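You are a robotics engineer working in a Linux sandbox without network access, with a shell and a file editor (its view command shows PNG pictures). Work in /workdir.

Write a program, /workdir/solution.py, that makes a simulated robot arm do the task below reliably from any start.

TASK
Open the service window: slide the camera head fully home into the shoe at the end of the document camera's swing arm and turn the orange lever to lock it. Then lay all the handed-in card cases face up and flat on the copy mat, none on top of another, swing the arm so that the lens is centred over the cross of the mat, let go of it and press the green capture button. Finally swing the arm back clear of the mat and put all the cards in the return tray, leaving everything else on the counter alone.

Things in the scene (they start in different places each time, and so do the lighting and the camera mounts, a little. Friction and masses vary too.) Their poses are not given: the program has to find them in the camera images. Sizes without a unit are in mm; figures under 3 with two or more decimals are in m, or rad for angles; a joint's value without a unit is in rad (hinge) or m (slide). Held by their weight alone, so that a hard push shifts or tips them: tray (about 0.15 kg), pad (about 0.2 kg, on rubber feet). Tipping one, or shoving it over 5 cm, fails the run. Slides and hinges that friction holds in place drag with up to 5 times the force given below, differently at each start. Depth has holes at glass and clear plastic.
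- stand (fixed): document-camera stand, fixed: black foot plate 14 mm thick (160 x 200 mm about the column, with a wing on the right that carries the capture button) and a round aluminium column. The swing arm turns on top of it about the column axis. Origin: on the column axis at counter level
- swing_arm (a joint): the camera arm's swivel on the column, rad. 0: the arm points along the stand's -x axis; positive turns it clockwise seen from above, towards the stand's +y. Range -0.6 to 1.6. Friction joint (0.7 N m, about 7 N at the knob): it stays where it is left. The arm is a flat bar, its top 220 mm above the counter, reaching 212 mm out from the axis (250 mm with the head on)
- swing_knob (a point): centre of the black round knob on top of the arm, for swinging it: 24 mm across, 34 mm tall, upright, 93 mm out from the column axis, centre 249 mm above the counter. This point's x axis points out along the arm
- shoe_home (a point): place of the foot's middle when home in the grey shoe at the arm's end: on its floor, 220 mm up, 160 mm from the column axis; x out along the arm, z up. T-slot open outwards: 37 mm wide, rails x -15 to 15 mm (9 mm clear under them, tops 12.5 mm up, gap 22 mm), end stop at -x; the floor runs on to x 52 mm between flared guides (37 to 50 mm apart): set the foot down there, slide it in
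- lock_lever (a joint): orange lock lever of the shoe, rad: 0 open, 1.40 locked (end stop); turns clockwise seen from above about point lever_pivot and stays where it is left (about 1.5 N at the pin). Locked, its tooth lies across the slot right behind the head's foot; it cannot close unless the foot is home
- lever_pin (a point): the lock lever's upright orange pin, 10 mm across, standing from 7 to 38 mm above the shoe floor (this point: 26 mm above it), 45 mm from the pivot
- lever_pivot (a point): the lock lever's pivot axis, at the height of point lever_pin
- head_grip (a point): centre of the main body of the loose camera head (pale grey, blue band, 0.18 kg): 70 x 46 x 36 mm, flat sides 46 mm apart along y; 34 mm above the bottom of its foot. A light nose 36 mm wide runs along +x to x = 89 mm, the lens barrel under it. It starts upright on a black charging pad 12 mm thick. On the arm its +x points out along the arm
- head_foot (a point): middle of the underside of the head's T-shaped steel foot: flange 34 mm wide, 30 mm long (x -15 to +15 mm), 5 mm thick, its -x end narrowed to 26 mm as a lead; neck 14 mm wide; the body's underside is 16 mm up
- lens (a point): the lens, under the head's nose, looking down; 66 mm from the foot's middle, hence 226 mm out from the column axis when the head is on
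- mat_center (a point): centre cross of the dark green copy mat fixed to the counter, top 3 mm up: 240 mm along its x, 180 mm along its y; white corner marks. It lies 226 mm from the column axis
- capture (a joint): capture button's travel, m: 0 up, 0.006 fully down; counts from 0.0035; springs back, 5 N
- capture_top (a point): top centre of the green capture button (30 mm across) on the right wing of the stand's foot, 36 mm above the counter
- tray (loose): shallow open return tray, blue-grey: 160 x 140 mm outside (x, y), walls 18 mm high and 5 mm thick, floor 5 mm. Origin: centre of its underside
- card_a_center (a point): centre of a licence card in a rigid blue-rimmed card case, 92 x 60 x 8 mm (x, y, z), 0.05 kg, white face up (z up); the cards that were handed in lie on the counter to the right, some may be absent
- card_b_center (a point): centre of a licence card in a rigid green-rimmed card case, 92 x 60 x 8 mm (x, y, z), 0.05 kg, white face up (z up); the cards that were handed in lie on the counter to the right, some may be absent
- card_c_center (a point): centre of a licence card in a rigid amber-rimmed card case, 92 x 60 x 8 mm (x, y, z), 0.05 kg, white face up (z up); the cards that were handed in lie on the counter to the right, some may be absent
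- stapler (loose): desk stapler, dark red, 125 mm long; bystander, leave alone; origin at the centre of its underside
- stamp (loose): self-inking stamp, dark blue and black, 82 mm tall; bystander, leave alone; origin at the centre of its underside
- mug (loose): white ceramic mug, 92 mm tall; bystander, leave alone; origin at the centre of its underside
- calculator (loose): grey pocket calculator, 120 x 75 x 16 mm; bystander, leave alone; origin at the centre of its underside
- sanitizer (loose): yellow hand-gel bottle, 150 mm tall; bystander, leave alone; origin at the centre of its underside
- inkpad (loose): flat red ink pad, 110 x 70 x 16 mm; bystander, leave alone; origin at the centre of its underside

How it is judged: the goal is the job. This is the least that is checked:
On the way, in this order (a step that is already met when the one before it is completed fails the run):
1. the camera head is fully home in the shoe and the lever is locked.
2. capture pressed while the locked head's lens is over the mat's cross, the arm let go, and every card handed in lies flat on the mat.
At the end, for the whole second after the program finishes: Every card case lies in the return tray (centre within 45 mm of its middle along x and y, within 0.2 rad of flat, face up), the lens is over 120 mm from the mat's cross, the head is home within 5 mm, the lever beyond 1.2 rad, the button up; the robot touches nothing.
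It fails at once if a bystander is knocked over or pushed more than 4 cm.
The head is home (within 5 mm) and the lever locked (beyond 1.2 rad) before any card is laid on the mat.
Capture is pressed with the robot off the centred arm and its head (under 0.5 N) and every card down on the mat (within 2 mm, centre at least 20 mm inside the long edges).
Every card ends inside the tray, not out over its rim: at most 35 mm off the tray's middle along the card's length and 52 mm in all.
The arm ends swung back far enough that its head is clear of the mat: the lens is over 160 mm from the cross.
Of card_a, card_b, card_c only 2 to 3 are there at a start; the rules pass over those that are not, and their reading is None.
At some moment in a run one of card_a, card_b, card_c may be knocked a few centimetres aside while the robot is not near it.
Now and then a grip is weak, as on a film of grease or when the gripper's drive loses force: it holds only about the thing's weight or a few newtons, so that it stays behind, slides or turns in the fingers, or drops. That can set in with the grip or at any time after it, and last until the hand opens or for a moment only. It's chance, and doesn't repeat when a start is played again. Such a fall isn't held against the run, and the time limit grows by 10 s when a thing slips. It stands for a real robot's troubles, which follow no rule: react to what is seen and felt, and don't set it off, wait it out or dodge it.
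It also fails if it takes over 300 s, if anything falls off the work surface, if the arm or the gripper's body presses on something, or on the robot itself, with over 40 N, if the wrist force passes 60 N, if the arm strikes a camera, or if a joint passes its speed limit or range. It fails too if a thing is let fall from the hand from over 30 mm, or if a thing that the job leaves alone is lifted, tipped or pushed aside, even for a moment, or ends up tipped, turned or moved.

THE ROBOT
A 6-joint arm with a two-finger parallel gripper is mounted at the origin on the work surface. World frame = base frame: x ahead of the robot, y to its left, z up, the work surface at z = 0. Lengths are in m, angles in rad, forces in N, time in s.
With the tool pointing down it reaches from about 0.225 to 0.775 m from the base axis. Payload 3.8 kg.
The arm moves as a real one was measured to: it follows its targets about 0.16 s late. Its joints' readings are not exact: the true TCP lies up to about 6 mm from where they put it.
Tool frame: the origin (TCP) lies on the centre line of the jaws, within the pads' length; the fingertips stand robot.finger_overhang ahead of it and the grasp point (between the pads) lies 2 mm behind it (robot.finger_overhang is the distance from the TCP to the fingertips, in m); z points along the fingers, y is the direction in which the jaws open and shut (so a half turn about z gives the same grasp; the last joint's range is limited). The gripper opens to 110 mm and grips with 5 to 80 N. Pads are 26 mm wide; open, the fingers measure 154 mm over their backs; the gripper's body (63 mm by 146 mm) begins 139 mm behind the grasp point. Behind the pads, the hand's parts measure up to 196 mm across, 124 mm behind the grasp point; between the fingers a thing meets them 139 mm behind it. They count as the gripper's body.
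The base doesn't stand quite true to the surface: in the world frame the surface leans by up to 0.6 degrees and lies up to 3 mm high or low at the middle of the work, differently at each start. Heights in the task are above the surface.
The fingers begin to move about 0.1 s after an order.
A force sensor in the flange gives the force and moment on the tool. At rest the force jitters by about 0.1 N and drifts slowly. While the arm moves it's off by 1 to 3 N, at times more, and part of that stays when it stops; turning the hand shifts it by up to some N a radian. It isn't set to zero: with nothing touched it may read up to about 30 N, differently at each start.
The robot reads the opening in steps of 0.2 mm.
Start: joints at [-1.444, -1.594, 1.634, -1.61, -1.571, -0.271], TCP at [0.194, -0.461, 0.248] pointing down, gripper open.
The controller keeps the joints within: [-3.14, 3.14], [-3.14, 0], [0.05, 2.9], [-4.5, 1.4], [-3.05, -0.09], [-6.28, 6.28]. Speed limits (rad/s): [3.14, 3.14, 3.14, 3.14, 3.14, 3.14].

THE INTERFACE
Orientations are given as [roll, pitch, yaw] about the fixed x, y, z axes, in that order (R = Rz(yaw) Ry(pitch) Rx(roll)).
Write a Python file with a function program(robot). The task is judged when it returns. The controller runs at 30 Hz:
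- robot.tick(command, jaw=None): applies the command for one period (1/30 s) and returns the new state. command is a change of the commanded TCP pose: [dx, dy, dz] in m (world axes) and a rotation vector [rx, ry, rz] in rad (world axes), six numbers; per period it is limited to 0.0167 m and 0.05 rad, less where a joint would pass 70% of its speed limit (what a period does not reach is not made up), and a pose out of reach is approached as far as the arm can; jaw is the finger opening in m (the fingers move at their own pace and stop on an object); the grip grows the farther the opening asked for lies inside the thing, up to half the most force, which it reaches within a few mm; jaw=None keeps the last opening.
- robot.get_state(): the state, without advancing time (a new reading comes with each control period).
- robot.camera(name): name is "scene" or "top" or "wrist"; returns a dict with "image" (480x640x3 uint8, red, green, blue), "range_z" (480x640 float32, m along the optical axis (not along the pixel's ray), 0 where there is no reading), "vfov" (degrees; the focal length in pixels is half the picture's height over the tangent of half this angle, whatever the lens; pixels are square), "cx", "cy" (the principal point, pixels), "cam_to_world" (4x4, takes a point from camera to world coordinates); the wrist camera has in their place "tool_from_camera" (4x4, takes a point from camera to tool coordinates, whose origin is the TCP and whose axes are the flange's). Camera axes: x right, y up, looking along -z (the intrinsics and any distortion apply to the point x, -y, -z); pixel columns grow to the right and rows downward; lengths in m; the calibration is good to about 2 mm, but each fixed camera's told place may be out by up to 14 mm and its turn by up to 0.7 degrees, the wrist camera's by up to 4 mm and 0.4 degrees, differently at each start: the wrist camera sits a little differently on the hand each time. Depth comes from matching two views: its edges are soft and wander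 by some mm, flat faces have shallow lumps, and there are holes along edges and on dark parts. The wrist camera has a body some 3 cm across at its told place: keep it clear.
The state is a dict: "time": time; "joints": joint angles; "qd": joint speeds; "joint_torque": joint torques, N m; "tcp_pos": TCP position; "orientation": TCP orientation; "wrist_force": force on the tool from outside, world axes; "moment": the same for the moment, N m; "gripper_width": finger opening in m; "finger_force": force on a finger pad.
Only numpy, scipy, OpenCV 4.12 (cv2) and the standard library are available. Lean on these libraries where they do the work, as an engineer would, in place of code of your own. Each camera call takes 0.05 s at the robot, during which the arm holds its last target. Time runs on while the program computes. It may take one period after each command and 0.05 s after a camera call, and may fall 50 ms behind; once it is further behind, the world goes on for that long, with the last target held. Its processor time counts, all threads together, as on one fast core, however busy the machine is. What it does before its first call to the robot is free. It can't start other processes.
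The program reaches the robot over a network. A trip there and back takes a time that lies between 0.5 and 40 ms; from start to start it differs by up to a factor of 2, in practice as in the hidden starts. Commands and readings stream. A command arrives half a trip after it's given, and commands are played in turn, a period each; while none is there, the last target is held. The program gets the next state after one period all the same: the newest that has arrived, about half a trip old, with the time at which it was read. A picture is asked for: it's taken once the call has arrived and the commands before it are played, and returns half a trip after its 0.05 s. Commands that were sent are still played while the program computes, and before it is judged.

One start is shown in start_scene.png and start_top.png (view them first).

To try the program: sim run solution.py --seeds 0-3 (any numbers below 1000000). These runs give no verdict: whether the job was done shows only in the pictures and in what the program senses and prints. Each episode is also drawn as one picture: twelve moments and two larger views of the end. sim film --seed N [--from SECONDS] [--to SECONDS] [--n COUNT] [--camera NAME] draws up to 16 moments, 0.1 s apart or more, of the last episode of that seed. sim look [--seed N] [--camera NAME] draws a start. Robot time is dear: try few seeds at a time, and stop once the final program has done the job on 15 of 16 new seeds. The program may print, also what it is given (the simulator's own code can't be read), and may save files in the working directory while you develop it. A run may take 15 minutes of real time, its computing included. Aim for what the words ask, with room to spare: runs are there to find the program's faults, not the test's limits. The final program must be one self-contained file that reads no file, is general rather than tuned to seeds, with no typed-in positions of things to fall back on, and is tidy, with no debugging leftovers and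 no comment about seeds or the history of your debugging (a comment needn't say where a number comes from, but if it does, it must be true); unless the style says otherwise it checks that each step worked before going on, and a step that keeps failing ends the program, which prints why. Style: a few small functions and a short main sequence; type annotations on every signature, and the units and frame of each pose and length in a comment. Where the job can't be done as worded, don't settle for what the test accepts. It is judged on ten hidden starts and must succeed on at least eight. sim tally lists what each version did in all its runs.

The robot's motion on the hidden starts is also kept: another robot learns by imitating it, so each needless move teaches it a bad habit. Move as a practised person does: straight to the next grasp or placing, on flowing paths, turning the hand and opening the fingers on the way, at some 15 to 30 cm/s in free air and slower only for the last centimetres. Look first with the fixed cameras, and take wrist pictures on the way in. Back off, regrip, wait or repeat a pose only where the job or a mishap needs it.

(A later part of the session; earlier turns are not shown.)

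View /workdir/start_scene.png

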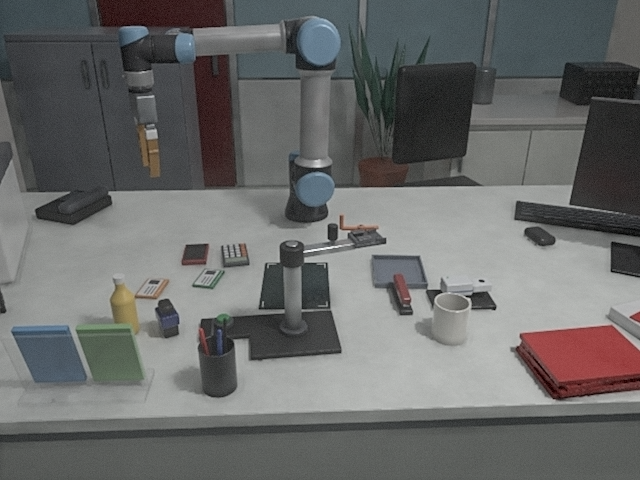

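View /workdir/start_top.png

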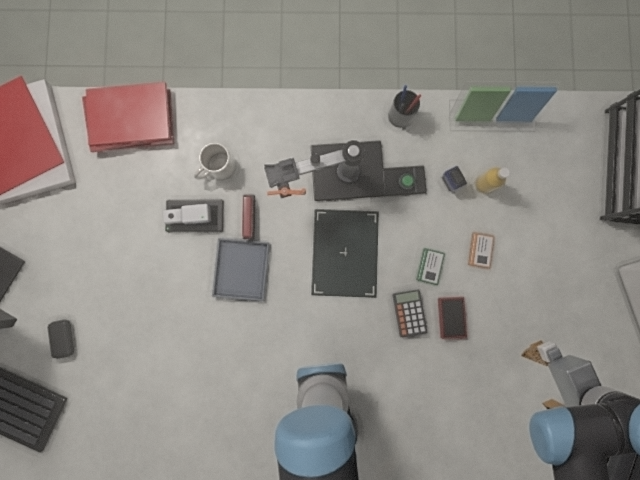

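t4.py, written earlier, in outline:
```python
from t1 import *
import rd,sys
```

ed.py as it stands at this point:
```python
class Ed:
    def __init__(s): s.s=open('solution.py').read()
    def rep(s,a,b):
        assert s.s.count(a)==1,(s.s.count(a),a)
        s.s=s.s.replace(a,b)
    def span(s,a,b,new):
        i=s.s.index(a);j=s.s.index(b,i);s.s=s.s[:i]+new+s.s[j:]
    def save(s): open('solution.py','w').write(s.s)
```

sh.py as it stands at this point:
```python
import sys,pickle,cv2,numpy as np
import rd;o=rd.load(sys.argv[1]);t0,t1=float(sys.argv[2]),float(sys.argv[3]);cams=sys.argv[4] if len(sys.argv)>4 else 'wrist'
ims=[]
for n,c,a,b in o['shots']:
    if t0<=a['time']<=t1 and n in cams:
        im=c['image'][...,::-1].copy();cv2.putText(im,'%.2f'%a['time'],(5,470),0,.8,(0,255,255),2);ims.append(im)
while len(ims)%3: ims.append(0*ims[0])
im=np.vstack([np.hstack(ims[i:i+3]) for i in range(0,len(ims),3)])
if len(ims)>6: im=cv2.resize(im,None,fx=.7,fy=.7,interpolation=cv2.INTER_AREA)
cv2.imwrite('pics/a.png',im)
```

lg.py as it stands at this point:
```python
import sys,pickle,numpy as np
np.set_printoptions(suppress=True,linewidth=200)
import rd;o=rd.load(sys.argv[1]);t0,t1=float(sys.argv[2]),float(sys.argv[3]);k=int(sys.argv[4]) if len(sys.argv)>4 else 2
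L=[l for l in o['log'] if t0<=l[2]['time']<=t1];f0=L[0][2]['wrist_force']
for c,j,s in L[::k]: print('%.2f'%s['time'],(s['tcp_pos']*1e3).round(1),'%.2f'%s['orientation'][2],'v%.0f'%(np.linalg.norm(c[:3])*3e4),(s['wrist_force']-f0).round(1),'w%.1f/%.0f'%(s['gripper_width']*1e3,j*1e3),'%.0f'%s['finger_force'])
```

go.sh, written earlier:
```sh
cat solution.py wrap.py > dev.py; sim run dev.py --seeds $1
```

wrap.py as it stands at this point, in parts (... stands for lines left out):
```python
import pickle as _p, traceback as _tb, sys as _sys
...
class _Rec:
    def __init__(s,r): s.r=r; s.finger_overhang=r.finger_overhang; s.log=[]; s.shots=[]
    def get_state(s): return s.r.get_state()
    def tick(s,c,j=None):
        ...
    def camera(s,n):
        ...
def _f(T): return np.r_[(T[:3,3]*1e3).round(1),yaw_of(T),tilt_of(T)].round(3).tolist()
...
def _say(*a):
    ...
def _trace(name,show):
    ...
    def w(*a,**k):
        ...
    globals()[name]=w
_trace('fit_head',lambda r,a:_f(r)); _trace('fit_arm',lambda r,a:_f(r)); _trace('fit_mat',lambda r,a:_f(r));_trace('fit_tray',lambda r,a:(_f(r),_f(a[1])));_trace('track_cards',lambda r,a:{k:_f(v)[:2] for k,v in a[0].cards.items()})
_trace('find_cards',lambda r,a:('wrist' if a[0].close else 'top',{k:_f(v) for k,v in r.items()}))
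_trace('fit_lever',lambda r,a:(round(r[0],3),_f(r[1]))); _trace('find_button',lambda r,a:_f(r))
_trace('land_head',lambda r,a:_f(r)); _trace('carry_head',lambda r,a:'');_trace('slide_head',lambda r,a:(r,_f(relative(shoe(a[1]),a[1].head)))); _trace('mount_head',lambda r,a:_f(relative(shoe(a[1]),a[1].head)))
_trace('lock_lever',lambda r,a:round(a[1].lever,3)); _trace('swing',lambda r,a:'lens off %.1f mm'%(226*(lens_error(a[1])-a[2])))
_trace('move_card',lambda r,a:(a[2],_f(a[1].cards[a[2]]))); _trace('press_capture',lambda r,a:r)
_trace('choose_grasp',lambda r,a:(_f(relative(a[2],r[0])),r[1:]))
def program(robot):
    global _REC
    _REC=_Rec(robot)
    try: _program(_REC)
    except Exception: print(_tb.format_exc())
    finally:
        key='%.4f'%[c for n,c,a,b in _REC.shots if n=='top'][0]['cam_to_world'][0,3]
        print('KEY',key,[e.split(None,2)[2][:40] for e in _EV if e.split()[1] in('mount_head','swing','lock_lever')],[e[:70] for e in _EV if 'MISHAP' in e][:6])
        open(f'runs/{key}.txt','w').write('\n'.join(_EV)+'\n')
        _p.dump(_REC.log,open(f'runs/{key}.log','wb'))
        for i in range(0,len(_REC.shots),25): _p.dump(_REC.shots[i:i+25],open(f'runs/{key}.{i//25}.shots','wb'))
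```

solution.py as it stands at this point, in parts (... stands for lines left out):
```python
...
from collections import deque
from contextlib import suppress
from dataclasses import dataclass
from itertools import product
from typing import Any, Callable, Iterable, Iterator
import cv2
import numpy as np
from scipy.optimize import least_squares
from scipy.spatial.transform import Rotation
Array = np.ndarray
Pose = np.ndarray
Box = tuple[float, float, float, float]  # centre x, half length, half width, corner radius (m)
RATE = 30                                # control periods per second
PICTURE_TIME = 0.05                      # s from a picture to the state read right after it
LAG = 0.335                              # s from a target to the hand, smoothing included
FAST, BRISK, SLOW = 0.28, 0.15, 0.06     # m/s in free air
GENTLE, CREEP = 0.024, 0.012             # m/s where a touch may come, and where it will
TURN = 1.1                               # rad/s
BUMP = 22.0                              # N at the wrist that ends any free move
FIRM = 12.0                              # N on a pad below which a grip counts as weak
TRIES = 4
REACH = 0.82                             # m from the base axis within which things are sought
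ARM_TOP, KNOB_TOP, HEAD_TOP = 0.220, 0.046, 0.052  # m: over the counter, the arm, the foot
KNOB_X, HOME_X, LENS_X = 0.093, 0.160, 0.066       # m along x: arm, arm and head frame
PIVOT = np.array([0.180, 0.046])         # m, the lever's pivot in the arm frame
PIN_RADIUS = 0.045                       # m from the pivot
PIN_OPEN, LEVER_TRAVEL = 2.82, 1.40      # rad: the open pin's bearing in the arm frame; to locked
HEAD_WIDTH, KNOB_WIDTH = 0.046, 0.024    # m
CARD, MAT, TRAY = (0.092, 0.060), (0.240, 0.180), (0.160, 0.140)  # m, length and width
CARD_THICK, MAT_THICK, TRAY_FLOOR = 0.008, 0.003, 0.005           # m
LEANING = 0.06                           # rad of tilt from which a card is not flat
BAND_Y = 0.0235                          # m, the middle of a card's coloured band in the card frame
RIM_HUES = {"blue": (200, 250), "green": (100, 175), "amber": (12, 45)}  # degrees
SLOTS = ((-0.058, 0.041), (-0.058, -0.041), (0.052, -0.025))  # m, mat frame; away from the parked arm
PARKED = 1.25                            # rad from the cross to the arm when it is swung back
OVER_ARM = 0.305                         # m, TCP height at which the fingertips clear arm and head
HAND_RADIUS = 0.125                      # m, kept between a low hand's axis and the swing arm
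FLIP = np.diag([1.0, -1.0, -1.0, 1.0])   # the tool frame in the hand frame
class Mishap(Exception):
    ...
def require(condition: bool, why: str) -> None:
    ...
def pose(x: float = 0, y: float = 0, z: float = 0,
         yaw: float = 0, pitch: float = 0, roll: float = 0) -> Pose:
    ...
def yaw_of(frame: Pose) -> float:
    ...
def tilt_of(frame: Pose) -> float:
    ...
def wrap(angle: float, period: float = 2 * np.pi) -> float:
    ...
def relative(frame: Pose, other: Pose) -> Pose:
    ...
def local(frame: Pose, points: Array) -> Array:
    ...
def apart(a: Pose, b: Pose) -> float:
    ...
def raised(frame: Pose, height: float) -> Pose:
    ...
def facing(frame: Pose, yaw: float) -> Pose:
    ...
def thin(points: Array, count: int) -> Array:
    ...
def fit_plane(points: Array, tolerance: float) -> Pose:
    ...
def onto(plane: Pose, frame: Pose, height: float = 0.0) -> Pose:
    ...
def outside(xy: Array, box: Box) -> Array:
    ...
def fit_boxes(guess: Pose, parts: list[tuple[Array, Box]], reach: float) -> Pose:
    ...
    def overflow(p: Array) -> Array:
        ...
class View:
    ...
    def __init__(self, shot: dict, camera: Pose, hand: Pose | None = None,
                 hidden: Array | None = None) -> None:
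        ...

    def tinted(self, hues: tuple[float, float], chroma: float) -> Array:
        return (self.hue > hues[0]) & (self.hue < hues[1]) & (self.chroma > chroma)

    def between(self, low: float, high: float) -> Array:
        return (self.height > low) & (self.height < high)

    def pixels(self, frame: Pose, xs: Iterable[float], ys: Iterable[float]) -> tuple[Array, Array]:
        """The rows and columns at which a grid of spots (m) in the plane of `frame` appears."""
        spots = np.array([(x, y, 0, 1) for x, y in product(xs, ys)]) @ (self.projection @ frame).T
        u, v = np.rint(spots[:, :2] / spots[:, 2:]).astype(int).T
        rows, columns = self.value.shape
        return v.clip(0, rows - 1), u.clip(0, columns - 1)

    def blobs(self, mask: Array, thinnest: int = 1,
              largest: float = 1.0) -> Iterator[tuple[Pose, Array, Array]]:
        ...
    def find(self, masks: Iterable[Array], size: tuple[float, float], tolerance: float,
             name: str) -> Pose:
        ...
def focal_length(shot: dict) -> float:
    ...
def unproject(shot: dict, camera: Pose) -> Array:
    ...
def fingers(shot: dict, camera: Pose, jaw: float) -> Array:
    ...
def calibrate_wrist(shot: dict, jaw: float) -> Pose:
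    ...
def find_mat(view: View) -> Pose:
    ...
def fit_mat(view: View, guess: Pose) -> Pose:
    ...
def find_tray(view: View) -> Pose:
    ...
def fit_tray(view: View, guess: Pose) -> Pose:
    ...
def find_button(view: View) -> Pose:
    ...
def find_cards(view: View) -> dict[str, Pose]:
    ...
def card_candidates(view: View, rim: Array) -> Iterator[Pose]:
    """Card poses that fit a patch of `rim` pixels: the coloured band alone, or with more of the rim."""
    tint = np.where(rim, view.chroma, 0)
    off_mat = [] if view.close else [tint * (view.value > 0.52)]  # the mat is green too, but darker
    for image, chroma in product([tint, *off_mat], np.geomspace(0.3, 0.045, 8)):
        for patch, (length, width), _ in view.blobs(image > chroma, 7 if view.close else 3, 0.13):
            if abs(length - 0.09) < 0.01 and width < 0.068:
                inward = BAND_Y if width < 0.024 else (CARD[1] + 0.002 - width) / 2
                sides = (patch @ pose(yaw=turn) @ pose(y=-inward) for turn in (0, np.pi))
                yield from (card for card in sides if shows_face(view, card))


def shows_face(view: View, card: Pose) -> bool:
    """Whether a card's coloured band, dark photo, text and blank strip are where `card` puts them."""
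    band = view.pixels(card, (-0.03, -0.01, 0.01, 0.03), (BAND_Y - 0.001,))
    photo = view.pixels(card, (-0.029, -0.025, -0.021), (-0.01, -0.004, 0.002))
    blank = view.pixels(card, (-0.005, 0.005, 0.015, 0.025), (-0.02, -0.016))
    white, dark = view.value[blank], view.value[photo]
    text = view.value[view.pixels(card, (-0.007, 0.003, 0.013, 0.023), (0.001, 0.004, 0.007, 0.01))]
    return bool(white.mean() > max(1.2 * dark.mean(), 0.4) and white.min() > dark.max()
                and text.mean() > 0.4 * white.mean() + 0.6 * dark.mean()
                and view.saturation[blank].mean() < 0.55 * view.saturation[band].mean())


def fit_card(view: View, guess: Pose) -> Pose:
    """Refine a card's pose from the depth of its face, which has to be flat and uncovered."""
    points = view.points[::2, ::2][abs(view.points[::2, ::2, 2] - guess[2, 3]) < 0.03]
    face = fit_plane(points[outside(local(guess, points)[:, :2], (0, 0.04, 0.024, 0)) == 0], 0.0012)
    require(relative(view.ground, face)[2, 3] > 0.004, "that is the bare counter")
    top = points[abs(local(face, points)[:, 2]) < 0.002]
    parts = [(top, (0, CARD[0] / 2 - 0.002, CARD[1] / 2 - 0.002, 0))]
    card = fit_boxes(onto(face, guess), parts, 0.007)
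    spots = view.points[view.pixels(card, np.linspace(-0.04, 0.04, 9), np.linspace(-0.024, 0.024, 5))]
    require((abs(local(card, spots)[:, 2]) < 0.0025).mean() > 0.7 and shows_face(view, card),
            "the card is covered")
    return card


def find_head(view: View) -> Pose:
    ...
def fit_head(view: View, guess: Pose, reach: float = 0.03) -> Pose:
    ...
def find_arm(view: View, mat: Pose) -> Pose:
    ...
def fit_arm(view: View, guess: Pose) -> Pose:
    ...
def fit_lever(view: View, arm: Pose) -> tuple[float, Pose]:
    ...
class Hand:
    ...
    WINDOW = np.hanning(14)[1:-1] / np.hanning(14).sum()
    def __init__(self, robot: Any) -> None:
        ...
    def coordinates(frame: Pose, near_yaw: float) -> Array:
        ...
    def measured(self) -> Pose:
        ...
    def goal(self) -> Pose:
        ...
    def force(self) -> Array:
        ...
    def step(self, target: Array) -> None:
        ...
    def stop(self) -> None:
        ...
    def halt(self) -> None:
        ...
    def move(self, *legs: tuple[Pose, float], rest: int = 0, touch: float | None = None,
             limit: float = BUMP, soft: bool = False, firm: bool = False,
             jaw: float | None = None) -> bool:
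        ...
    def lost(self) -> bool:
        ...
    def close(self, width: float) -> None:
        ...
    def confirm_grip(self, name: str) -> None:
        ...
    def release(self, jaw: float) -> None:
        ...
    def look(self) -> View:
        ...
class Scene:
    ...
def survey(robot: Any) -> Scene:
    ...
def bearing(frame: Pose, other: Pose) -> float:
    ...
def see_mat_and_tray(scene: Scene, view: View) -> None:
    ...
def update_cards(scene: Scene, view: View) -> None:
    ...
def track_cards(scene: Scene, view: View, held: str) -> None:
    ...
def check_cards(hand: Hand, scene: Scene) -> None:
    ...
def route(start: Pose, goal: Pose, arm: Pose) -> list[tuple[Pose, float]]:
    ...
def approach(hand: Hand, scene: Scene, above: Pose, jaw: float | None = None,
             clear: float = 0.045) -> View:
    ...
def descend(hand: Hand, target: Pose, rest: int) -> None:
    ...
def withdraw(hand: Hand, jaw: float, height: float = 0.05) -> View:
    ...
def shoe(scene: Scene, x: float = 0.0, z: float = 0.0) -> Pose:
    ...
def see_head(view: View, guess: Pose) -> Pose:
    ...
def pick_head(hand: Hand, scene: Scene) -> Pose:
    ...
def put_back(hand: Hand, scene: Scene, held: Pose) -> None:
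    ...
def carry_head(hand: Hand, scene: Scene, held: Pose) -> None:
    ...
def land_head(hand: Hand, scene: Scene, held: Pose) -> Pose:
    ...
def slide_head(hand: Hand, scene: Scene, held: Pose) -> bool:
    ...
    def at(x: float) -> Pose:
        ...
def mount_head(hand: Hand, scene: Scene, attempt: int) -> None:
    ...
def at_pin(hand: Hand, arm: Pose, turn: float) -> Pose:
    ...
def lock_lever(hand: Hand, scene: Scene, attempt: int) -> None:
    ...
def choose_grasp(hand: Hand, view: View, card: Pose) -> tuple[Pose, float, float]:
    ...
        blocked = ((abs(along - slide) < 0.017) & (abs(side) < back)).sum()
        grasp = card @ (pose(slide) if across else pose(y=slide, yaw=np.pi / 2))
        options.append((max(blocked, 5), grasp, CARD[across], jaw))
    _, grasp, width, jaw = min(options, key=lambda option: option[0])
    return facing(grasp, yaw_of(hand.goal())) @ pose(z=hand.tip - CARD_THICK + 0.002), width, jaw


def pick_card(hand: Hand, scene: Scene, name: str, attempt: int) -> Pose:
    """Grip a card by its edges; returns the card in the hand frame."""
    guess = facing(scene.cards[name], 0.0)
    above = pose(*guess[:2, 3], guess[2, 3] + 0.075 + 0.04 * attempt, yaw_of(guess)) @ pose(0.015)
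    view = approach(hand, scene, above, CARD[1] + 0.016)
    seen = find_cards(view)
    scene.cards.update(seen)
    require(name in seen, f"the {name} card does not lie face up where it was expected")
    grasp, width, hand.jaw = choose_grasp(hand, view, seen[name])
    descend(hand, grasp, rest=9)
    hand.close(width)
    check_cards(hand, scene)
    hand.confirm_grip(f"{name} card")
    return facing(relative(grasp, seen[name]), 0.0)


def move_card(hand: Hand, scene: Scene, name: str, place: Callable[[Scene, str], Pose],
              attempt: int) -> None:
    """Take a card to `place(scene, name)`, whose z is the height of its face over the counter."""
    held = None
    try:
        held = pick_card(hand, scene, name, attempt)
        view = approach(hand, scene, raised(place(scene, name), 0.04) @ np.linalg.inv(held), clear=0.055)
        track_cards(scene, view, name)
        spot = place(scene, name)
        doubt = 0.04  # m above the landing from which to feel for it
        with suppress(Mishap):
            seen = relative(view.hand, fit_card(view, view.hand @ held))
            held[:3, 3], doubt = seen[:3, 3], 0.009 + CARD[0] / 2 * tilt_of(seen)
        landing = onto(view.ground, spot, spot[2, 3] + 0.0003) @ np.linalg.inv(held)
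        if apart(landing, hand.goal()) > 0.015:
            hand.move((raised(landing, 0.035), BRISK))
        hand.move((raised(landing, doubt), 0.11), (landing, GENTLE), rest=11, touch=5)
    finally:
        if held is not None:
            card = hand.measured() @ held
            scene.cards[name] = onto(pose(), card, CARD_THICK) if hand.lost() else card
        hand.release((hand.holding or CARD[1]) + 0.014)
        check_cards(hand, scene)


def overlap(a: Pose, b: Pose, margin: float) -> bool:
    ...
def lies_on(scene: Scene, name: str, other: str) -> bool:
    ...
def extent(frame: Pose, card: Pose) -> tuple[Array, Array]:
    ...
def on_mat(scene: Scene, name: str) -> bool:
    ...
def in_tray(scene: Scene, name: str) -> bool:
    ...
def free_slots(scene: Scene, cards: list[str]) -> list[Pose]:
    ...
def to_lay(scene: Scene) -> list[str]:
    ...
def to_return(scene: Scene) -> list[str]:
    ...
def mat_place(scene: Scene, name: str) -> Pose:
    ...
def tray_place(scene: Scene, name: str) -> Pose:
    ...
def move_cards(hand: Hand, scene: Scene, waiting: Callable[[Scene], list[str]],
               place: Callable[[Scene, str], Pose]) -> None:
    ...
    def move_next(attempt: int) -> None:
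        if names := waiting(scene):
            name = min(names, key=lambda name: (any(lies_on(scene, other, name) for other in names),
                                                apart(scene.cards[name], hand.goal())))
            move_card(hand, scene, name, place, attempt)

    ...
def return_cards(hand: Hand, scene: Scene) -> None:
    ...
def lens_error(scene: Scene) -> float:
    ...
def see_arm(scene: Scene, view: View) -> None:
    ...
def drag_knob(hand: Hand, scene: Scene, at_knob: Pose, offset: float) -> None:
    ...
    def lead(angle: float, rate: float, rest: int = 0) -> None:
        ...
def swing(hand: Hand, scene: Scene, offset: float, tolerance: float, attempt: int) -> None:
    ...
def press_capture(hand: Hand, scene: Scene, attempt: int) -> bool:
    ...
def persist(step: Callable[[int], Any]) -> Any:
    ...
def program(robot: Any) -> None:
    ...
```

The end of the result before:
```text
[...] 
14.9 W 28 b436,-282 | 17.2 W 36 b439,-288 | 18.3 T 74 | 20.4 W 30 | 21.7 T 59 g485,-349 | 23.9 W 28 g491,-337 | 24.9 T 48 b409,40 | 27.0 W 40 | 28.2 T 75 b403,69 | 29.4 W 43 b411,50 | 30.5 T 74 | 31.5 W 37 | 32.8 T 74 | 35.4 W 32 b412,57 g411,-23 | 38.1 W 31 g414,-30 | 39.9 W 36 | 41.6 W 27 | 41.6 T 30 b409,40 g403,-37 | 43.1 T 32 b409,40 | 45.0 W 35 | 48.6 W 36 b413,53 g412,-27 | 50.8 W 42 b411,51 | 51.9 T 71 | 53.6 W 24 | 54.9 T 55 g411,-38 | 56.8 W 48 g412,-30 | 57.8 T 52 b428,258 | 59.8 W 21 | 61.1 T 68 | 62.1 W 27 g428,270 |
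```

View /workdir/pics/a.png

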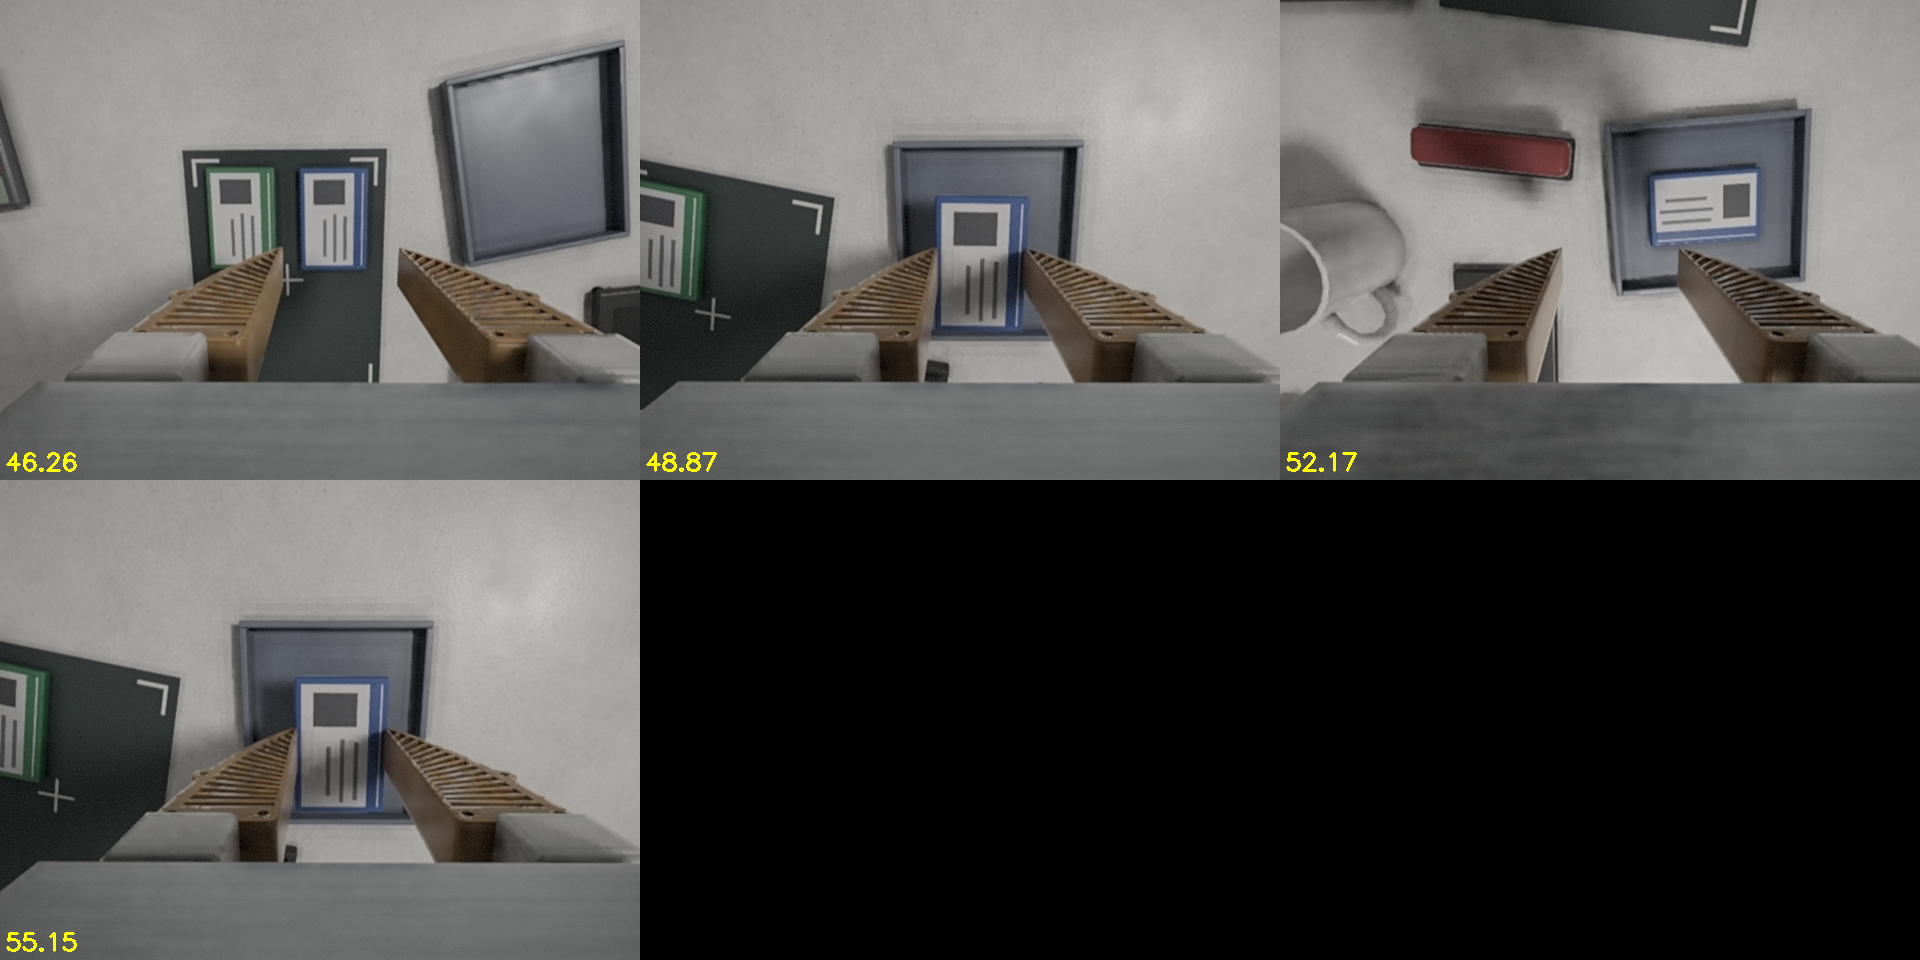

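```bash
cd /workdir; cat > t6.py <<'E'
from t4 import *
xs,ys=np.linspace(-.039,.039,14),np.linspace(-.023,.014,9)
T=np.array([not(-.036<x<-.014 and -.018<y<.009) for x in xs for y in ys])
rows=[]
orig=S.shows_face
def loose(v,card):
    band=v.pixels(card,(-.03,-.01,.01,.03),(.0225,));px=v.pixels(card,xs,ys);a=v.value[px]
    r=np.corrcoef(a,T)[0,1]
    if r>.3: rows.append((cur,v.close,round(r,2),round(float(np.median(v.saturation[px][T])/v.saturation[band].mean()),2),round(float(a[T].mean()),2),orig(v,card),f(card)[:4:1]))
    return False
S_find=S.find_cards
import collections
best={}
for k in ('0.4094','0.4421','0.3837','0.4355'):
    S.shows_face=orig
    vs=list(views(k));S.shows_face=loose
    for t,v,c in vs:
        cur=(k,round(t,1));S.find_cards(v)
for d in D:
    cur=('start',round(d['top']['cam_to_world'][0,3],4));S.find_cards(S.View(d['top'],d['top']['cam_to_world']))
for r in rows:
    key=(r[0],round(r[6][0]/40),round(r[6][1]/40),round(r[6][3]))
    if key not in best or r[2]>best[key][2]: best[key]=r
for close in(False,True):
    B=sorted([r for r in best.values() if r[1]==close],key=lambda r:r[2])
    print(close,len(B),np.histogram([r[2] for r in B],np.arange(.3,1.01,.05))[0])
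    for r in B:
        if r[2]>.5 and (r[2]<(.66 if close else .8) or abs(r[6][3])>.6): print(r)
E
python3 t6.py | sed 's/np.float64//g' | cut -c1-150
```

```text
False 138 [ 4  4  2  4  8  2  2  4  4  6 25 64  9  0]
(('0.4421', 35.0), False, (0.51), 0.1, 0.81, False, [421.1, 21.9, 9.0, -0.151])
(('0.4421', 43.0), False, (0.51), 0.44, 0.79, False, [412.3, -67.4, 7.9, -0.131])
(('start', (0.4124)), False, (0.51), 0.12, 0.69, True, [592.2, -260.6, 12.2, 2.804])
(('0.4094', 28.8), False, (0.52), 0.22, 0.94, False, [440.3, 90.4, 10.1, -0.168])
(('0.4355', 41.6), False, (0.52), 0.13, 0.96, True, [403.7, -37.3, 6.2, 0.065])
(('0.4421', 31.7), False, (0.53), 0.4, 0.8, False, [412.1, -67.6, 6.1, -0.052])
(('0.3837', 28.6), False, (0.56), 0.19, 0.95, True, [418.1, 32.7, 10.2, -0.003])
(('0.4421', 35.0), False, (0.58), 0.15, 0.78, True, [420.0, 10.9, 10.2, -0.051])
(('0.4421', 53.3), False, (0.6), 0.15, 0.75, True, [420.4, 19.7, 9.5, 0.118])
(('0.3837', 25.1), False, (0.6), 0.17, 1.0, True, [418.4, 33.8, 8.9, 0.033])
(('0.4421', 0.1), False, (0.65), 0.16, 0.8, True, [576.3, -298.1, 3.3, 0.281])
(('0.3837', 37.4), False, (0.68), 0.14, 0.82, True, [421.1, -52.5, 8.6, 0.135])
(('0.4094', 50.1), False, (0.69), 0.15, 0.67, True, [425.6, 13.8, 5.3, -0.114])
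(('start', (0.3966)), False, (0.69), 0.22, 0.81, True, [419.1, -288.6, 10.7, 0.24])
(('start', (0.4293)), False, (0.7), 0.34, 1.2, True, [508.6, -400.7, 1.4, -0.088])
(('0.4421', 51.8), False, (0.71), 0.13, 0.79, True, [420.9, 15.1, 10.8, -0.054])
(('start', (0.4124)), False, (0.73), 0.31, 1.0, True, [580.2, -294.9, 12.3, -0.338])
(('0.4421', 21.1), False, (0.74), 0.11, 0.98, True, [434.1, -298.1, 6.5, -0.01])
(('0.4421', 43.0), False, (0.76), 0.1, 0.66, True, [526.5, -58.0, 11.1, -0.057])
(('0.3837', 58.4), False, (0.76), 0.17, 0.84, True, [421.9, -51.3, 10.0, 0.133])
(('start', (0.4456)), False, (0.76), 0.16, 0.82, True, [494.6, -419.5, -5.5, 0.005])
(('0.3837', 28.6), False, (0.77), 0.19, 0.98, True, [421.2, 31.1, 9.7, 0.031])
(('start', (0.4054)), False, (0.78), 0.21, 0.86, True, [446.6, -279.7, 1.7, -0.073])
(('0.3837', 73.1), False, (0.79), 0.17, 1.05, True, [431.9, 262.8, 10.1, -0.046])
True 100 [11  3  3  7  0  4  2  3  9 16 17 23  2  0]
(('0.4421', 55.2), True, (0.56), 0.05, 1.03, True, [416.6, -59.5, 14.6, -0.02])
(('0.4421', 39.7), True, (0.57), 0.05, 0.89, True, [414.8, -49.7, 15.4, 0.159])
(('0.4094', 48.9), True, (0.58), 0.08, 0.71, True, [427.5, 12.9, 11.5, -0.197])
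(('0.4421', 16.8), True, (0.59), 0.02, 0.99, True, [442.8, -294.4, 11.7, -0.067])
(('0.4355', 48.6), True, (0.63), 0.23, 1.16, True, [411.8, -29.2, 10.8, 0.036])
(('0.4421', 78.1), True, (0.64), 0.02, 0.92, True, [421.2, 280.0, 34.9, 0.069])
```

```bash
cd /workdir; python3 - <<'E'
from ed import *
e=Ed()
e.rep('''                sides = (patch @ pose(yaw=turn) @ pose(y=-inward) for turn in (0, np.pi))
                yield from (card for card in sides if shows_face(view, card))
''','''                for turn in (0, np.pi):
                    score, card = match_face(view, patch @ pose(yaw=turn) @ pose(y=-inward))
                    if score > FACE_MATCH:
                        yield card
''')
e.span('def shows_face','def fit_card','''def match_face(view: View, guess: Pose) -> tuple[float, Pose]:
    """How well (correlation) a white face with its dark photo shows near `guess`, and where."""
    step, search = 0.002, 3  # m between samples; samples to look either way
    face = np.ones((40, 20), np.float32)  # x from -39 mm and y from -24 mm in the card frame
    face[2:13, 3:17] = 0                  # the photo
    face[18:38, 8:18] = 0.8               # the text
    xs = -0.039 + step * np.arange(-search, face.shape[0] + search)
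    ys = -0.024 + step * np.arange(-search, face.shape[1] + search)
    seen = view.value[view.pixels(guess, xs, ys)].reshape(len(xs), len(ys))
    _, score, _, (j, i) = cv2.minMaxLoc(cv2.matchTemplate(seen, face, cv2.TM_CCOEFF_NORMED))
    return score, guess @ pose((i - search) * step, (j - search) * step)


''')
e.rep('''.mean() > 0.7 and shows_face(view, card),
            "the card is covered")''','''.mean() > 0.7, "the card is covered")''')
e.rep("LEANING =","FACE_MATCH = 0.7                         # least correlation with the print of a card's face\nLEANING =")
e.rep('''        spots = np.array([(x, y, 0, 1) for x, y in product(xs, ys)]) @ (self.projection @ frame).T
''','''        x, y = (grid.ravel() for grid in np.meshgrid(xs, ys, indexing="ij"))
        spots = np.c_[x, y, np.ones_like(x)] @ (self.projection @ frame)[:, [0, 1, 3]].T
''')
e.rep('xs: Iterable[float], ys: Iterable[float]','xs: Array, ys: Array')
e.save()
E
cat > t6.py <<'E'
from t4 import *
rows=[];orig=S.match_face
def loose(v,g):
    r,card=orig(v,g)
    if r>.4: rows.append((cur,v.close,round(r,2),[round(float(a),1) for a in f(card)[:4]]))
    return 0,card
best={}
for k in sys.argv[1:]:
    S.match_face=orig
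    vs=list(views(k));S.match_face=loose
    for t,v,c in vs:
        cur=(k,round(t,1));S.find_cards(v)
for d in D:
    cur=('start',round(float(d['top']['cam_to_world'][0,3]),4));S.find_cards(S.View(d['top'],d['top']['cam_to_world']))
B0=[]
for r in sorted(rows,key=lambda r:-r[2]):
    if not any(b[0]==r[0] and np.hypot(b[3][0]-r[3][0],b[3][1]-r[3][1])<20 for b in B0): B0.append(r)
for close in(False,True):
    B=sorted([r for r in B0 if r[1]==close],key=lambda r:r[2])
    print(close,len(B),np.histogram([r[2] for r in B],np.arange(.4,1.01,.05))[0])
    for r in B:
        if r[2]>.55 and (r[2]<.8 or abs(r[3][3])>.6): print(r)
E
python3 t6.py 0.4094 0.4421 0.3837 0.4355
```

```text
False 123 [10  4  1  2  4  0  0  1  4 72 25  0]
(('0.4421', 67.9), False, 0.57, [416.0, -66.9, 7.4, -0.1])
(('0.4421', 40.9), False, 0.58, [414.8, -66.5, 5.8, -0.1])
(('0.4421', 31.7), False, 0.6, [415.7, -65.4, 7.5, -0.1])
(('0.3837', 37.4), False, 0.6, [408.1, -0.8, 8.6, -3.0])
(('0.4421', 43.0), False, 0.61, [416.5, -65.9, 7.9, -0.1])
(('start', 0.4124), False, 0.63, [596.0, -261.3, 12.5, 2.8])
(('0.3837', 28.6), False, 0.78, [421.7, 30.7, 11.0, 0.1])
True 89 [ 3  9  2  2  1  0  2  4  7 29 30  0]
(('0.4421', 28.3), True, 0.64, [451.1, 139.3, 13.2, 3.1])
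(('0.4094', 63.3), True, 0.71, [424.9, 272.5, 25.3, 0.0])
(('0.4094', 48.9), True, 0.74, [427.7, 12.1, 11.6, -0.2])
(('0.4355', 48.6), True, 0.75, [411.9, -27.1, 10.7, 0.0])
(('0.4421', 39.7), True, 0.77, [427.6, 26.1, 15.5, -0.0])
(('0.4421', 64.1), True, 0.77, [425.9, 26.7, 15.3, -0.1])
(('0.4094', 14.8), True, 0.79, [588.0, -288.0, 8.2, 0.1])
```

```bash
cd /workdir; python3 - <<'E'
from ed import *
e=Ed()
e.rep('''                    if score > FACE_MATCH:
''','''                    band = view.pixels(card, np.linspace(-0.035, 0.035, 8), np.array([BAND_Y]))
                    if score > FACE_MATCH and rim[band].mean() > 0.6:
''')
e.rep('FACE_MATCH = 0.7  ','FACE_MATCH = 0.72 ')
e.span('def pick_card','    held = None','''def look_at_card(hand: Hand, scene: Scene, name: str, attempt: int) -> View:
    """Come in over a card, from higher up on each further attempt, and update the cards in view."""
    guess = facing(scene.cards[name], 0.0)
    above = pose(*guess[:2, 3], guess[2, 3] + 0.075 + 0.04 * attempt, yaw_of(guess)) @ pose(0.015)
    view = approach(hand, scene, above, CARD[1] + 0.016)
    seen = find_cards(view)
    scene.cards.update(seen)
    if name not in seen:
        check_cards(hand, scene)
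        raise Mishap(f"the {name} card does not lie face up where it was expected")
    return view


def pick_card(hand: Hand, scene: Scene, name: str, view: View) -> Pose:
    """Grip a card by its edges; returns the card in the hand frame."""
    card = scene.cards[name]
    grasp, width, hand.jaw = choose_grasp(hand, view, card)
    descend(hand, grasp, rest=9)
    hand.close(width)
    check_cards(hand, scene)
    hand.confirm_grip(f"{name} card")
    return facing(relative(grasp, card), 0.0)


def move_card(hand: Hand, scene: Scene, name: str, view: View,
              place: Callable[[Scene, str], Pose]) -> None:
    """Take a card in `view` to `place(scene, name)`, whose z is its face's height over the counter."""
''')
e.rep('held = facing(pick_card(hand, scene, name, attempt), 0.0)' if 'facing(pick_card' in e.s else 'held = pick_card(hand, scene, name, attempt)','held = pick_card(hand, scene, name, view)')
e.rep('''            move_card(hand, scene, name, place, attempt)
''','''            view = look_at_card(hand, scene, name, attempt)
            if name in waiting(scene):
                move_card(hand, scene, name, view, place)
''')
e.save()
E
sed -i "s/_trace('choose_grasp'/_trace('look_at_card',lambda r,a:a[2]);_trace('choose_grasp'/; s/if 'MISHAP' in e\]\[:6\])/if 'MISHAP' in e][:6],[e.split()[0]+e.split()[2] for e in _EV if 'move_card' in e])/" wrap.py
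python3 t1.py | head -1; mkdir -p old; mv runs/* old/; sh go.sh 9-12
```

```text
0.096 3; 0.107 2; 0.092 2; 0.095 2; 0.079 3; 0.1 2; 0.088 2; 0.078 3; 0.098 2; 0.085 2; 0.09 2; 0.073 3; 0.088 2; 0.092 2; 0.069 3; 0.099 2; 0.076 3; 0.079 3; 0.097 2; 0.099 2; card15 0.015 0.025 ('green', [592.1, -294.8, 11.0, 0.294, 0.011]) ('amber', [458.0, -287.5, 10.4, 0.327, 0.009])
seed 9: ran (62.43 s, 1.21 s of it while the program computed)
  peaks (forces smoothed over 0.04 s; joint_speed as a share of its limit): {'wrist_N': 23.55, 'joint_speed': 0.45}
  printed:
    Trying again: the thing slipped out of the fingers
    Trying again: the thing slipped out of the fingers
    Trying again: the thing slipped out of the fingers
    Stopped: the thing slipped out of the fingers
    KEY 0.4235 ['[-1.7, 0.5, -0.1, -0.002, 0.003]', '1.4', 'lens off 1.6 mm', 'lens off 0.5 mm'] [' 47.08 move_card MISHAP the thing slipped out of the fingers', ' 51.69 move_card MISHAP the thing slipped out of the fingers', ' 56.37 move_card MISHAP the thing slipped out of the fingers', ' 61.04 move_card MISHAP the thing slipped out of the fingers'] ["21.44('green',", "26.71('amber',", '47.08MISHAP', '51.69MISHAP', '56.37MISHAP', '61.04MISHAP']
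seed 10: ran (71.78 s, 0.92 s of it while the program computed)
  peaks (forces smoothed over 0.04 s; joint_speed as a share of its limit): {'wrist_N': 24.57, 'joint_speed': 0.4}
  printed:
    Done: the cards are copied and in the tray.
    KEY 0.4456 ['[-2.3, 0.4, 0.1, 0.001, 0.001]', '1.38', 'lens off 0.5 mm', 'lens off 1.0 mm'] [] ["21.61('amber',", "27.46('green',", "33.91('blue',", "56.54('blue',", "62.48('amber',", "68.86('green',"]
seed 11: ran (62.48 s, 0.78 s of it while the program computed)
  peaks (forces smoothed over 0.04 s; joint_speed as a share of its limit): {'wrist_N': 18.26, 'joint_speed': 0.35}
  printed:
    Done: the cards are copied and in the tray.
    KEY 0.3966 ['[-2.0, 1.9, -0.0, 0.014, 0.003]', '1.4', 'lens off -0.2 mm', 'lens off 3.1 mm'] [] ["22.08('green',", "29.50('blue',", "53.41('green',", "59.57('blue',"]
seed 12: ran (74.33 s, 1.09 s of it while the program computed)
  peaks (forces smoothed over 0.04 s; joint_speed as a share of its limit): {'wrist_N': 18.94, 'joint_speed': 0.39}
  printed:
    Trying again: the thing slipped out of the fingers
    Done: the cards are copied and in the tray.
    KEY 0.4059 ['[-2.4, 1.6, 0.1, 0.005, 0.001]', '1.38', 'lens off 1.0 mm', 'lens off 1.4 mm'] [' 66.72 move_card MISHAP the thing slipped out of the fingers'] ["21.88('green',", "28.23('blue',", "35.12('amber',", "57.07('amber',", "62.51('green',", '66.72MISHAP', "71.50('blue',"]
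seed 9 drawn, picture: /workdir/pics/film_40_9.png
seed 10 drawn, picture: /workdir/pics/film_40_10.png
seed 11 drawn, picture: /workdir/pics/film_40_11.png
seed 12 drawn, picture: /workdir/pics/film_40_12.png
4 run
```

```bash
cd /workdir; sed -n '/^ 4[1-9]/,$p' runs/0.4235.txt | cut -c1-200|tr -d "'"; python3 sh.py 0.4235 42 58; python3 lg.py 0.4235 45 47.2 3; python3 lg.py 0.4235 49 51.8 3; grep choose runs/0.3966.txt; python3 lg.py 0.4059 65.4 66.8 3
```

View /workdir/pics/a.png

```text
 42.33 fit_arm [717.5, -40.5, 220.4, 2.077, 0.003]
 42.38 fit_head [640.1, 98.1, 220.8, 2.07, 0.002]
 42.38 find_cards (wrist, {green: [430.9, -49.8, 13.0, 0.196, 0.016], amber: [442.7, -112.2, 12.8, 0.216, 0.009]})
 42.38 swing lens off 0.5 mm
 44.53 find_cards (wrist, {green: [425.9, -46.9, 14.4, 0.082, 0.009], amber: [414.4, -100.9, 14.8, 0.084, 0.004]})
 44.53 look_at_card green
 44.53 choose_grasp ([0.0, 0.0, 11.0, 1.571, 0.0], (0.092, 0.108))
 46.61 find_cards (top, {})
 47.08 find_cards (top, {})
 47.08 move_card MISHAP the thing slipped out of the fingers
 49.12 find_cards (wrist, {green: [408.5, -48.8, 14.0, 0.044, 0.011], amber: [413.3, -101.8, 14.1, 0.039, 0.009]})
 49.12 look_at_card green
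 49.12 choose_grasp ([0.0, 0.0, 11.0, 1.571, 0.0], (0.092, 0.108))
 51.26 find_cards (top, {})
 51.69 find_cards (top, {})
 51.69 move_card MISHAP the thing slipped out of the fingers
 53.77 find_cards (wrist, {green: [391.0, -48.3, 14.2, 0.03, 0.008], amber: [412.7, -101.5, 14.3, 0.009, 0.008]})
 53.77 look_at_card green
 53.77 choose_grasp ([0.0, 0.0, 11.0, 1.571, 0.0], (0.092, 0.108))
 56.02 find_cards (top, {})
 56.37 find_cards (top, {})
 56.37 move_card MISHAP the thing slipped out of the fingers
 58.44 find_cards (wrist, {green: [373.3, -47.5, 14.4, 0.036, 0.011], amber: [413.0, -103.1, 14.5, 0.046, 0.016]})
 58.44 look_at_card green
 58.44 choose_grasp ([0.0, 0.0, 11.0, -1.571, 0.0], (0.092, 0.108))
 60.61 find_cards (top, {})
 61.04 find_cards (top, {})
 61.04 move_card MISHAP the thing slipped out of the fingers
45.00 [444.  -52.5  84.9] 0.33 v39 [0. 0. 0.] w108.0/108 0
45.10 [442.7 -52.1  81.1] 0.43 v39 [ 0.7 -0.7 -0.4] w108.0/108 0
45.20 [441.2 -51.7  77.5] 0.53 v39 [ 0.8 -0.2 -0.3] w108.0/108 0
45.30 [439.8 -51.2  73.8] 0.64 v39 [ 1.   0.4 -0.3] w108.0/108 0
45.40 [438.3 -50.8  70.3] 0.75 v39 [ 0.1  1.4 -0. ] w108.0/108 0
45.50 [436.8 -50.3  66.7] 0.86 v39 [ 1.   0.6 -0. ] w108.0/108 0
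45.60 [435.3 -49.8  63. ] 0.97 v39 [0.2 1.1 0.1] w108.0/108 0
45.70 [433.9 -49.4  59.4] 1.08 v39 [1.9 1.2 0.4] w108.0/108 0
45.80 [432.4 -48.9  55.8] 1.19 v39 [ 1.9  0.5 -0.6] w108.0/108 0
45.90 [430.9 -48.4  52.2] 1.30 v39 [ 2.4  1.4 -0.3] w108.0/108 0
46.00 [429.4 -48.   48.6] 1.40 v42 [3.  0.6 0. ] w108.0/108 0
46.10 [428.  -47.6  44.9] 1.51 v50 [ 2.2  0.8 -0.1] w108.0/108 0
46.20 [427.  -47.3  40.8] 1.59 v53 [ 2.1  1.8 -0.8] w108.0/108 0
46.30 [426.4 -47.   35.9] 1.63 v37 [ 1.7  2.1 -0.2] w108.0/108 0
46.40 [426.1 -47.   31.2] 1.65 v12 [ 2.5  1.5 -0.9] w108.0/108 0
46.64 [426.  -46.9  25.9] 1.65 v0 [1.5 1.4 1.1] w88.3/74 19
46.74 [426.8 -47.2  26.2] 1.65 v14 [5.5 2.5 9.8] w76.0/106 13
46.84 [426.8 -47.2  26.4] 1.65 v40 [4.4 2.1 7.7] w75.1/106 10
47.11 [426.1 -47.   31.3] 1.65 v35 [ 3.4  2.  -0.3] w105.7/106 0
49.01 [440.8 -46.1 137.3] 0.17 v47 [0. 0. 0.] w76.0/76 0
49.19 [441.4 -46.  135.4] 0.10 v60 [-1.1  0.2 -0.2] w76.0/108 0
49.29 [441.6 -46.  132.9] 0.09 v60 [-0.5  0.4  0.4] w82.8/108 0
49.39 [441.4 -46.1 128.2] 0.10 v62 [-1.8 -0.3  0.9] w104.3/108 0
49.49 [440.4 -46.1 122.5] 0.14 v64 [-0.8  1.1 -0.5] w107.6/108 0
49.59 [438.8 -46.2 116.7] 0.21 v64 [0.2 0.3 0.5] w108.0/108 0
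49.69 [436.7 -46.4 110.8] 0.31 v64 [-0.5 -0.6  0.2] w108.0/108 0
49.79 [434.3 -46.6 104.9] 0.42 v64 [ 0.7 -0.6 -0.4] w108.0/108 0
49.89 [432.  -46.8  98.9] 0.53 v64 [-0.   0.  -0.1] w108.0/108 0
49.99 [429.7 -47.1  93. ] 0.64 v64 [ 0.5 -0.3  0.8] w108.0/108 0
50.09 [427.4 -47.2  87.1] 0.75 v64 [ 1.3 -0.3  0.2] w108.0/108 0
50.19 [425.  -47.4  81.2] 0.85 v64 [ 1.6 -1.   0.8] w108.0/108 0
50.29 [422.7 -47.7  75.2] 0.96 v64 [ 1.1 -0.1 -0.2] w108.0/108 0
50.39 [420.3 -47.9  69.3] 1.07 v64 [1.8 0.1 0.7] w108.0/108 0
50.49 [417.9 -48.1  63.4] 1.18 v64 [2.  0.6 1. ] w108.0/108 0
50.59 [415.6 -48.3  57.4] 1.29 v63 [ 2.1  0.2 -0.1] w108.0/108 0
50.69 [413.3 -48.5  51.5] 1.40 v60 [ 2.   0.4 -0. ] w108.0/108 0
50.79 [411.2 -48.7  45.6] 1.50 v57 [2.2 1.  0.7] w108.0/108 0
50.89 [409.7 -48.8  39.8] 1.57 v50 [2.3 0.8 0.2] w108.0/108 0
50.99 [409.  -48.8  34.2] 1.60 v28 [ 2.9  0.5 -0.6] w108.0/108 0
51.09 [408.7 -48.8  29.6] 1.61 v6 [2.7 0.8 0.2] w108.0/108 0
51.33 [408.7 -48.8  25.4] 1.61 v0 [3.2 0.9 2.7] w84.5/74 40
51.42 [409.6 -49.2  25.9] 1.62 v10 [ 6.   1.1 12.6] w75.9/106 15
51.52 [409.5 -49.2  26. ] 1.62 v21 [ 6.2  1.  11.4] w81.7/106 6
51.76 [408.7 -48.9  27.7] 1.62 v21 [3.  0.7 0.9] w105.7/106 0
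 17.39 choose_grasp ([-0.0, -0.0, 11.0, -0.0, 0.0], (0.06, 0.076))
 24.62 choose_grasp ([0.0, 0.0, 11.0, -0.0, 0.0], (0.06, 0.076))
 49.29 choose_grasp ([-0.0, 0.0, 11.0, -0.0, 0.0], (0.06, 0.076))
 55.17 choose_grasp ([0.0, 0.0, 11.0, -0.0, 0.0], (0.06, 0.076))
65.42 [415.  -14.1  25.2] -0.13 v49 [0. 0. 0.] w52.5/42 40
65.53 [414.8 -14.   26.4] -0.13 v111 [ 0.6 -0.1 -4.3] w52.2/42 40
65.62 [414.7 -14.   31.7] -0.13 v139 [ 1.9 -0.3 -4.8] w52.2/42 40
65.72 [414.8 -13.9  41.6] -0.13 v132 [ 1.5 -0.5 -4.1] w52.2/42 40
65.83 [415.1 -12.5  53.8] -0.13 v193 [ 1.  -1.6 -3.9] w52.2/42 40
65.92 [415.4  -5.1  64.6] -0.13 v268 [ 1.1 -2.3 -3. ] w52.2/42 40
66.03 [415.9  11.7  71.9] -0.13 v279 [-0.3 -1.7 -3.8] w52.2/42 40
66.12 [416.4  35.3  76.5] -0.12 v279 [ 0.9 -0.9 -5. ] w52.2/42 40
66.22 [417.   61.8  79.9] -0.12 v279 [ 2.  -0.6 -3. ] w53.5/42 22
66.33 [417.5  89.1  83.1] -0.11 v279 [ 1.3 -0.  -3.1] w58.3/42 3
66.42 [418.  116.6  86.2] -0.11 v276 [-0.5 -1.2 -3.7] w44.5/74 0
66.53 [418.5 144.2  89.2] -0.10 v219 [-0.8 -1.6 -4. ] w43.0/74 0
66.75 [419.  192.4  94.5] -0.10 v97 [ 1.1  1.6 -1.6] w73.4/74 0
```

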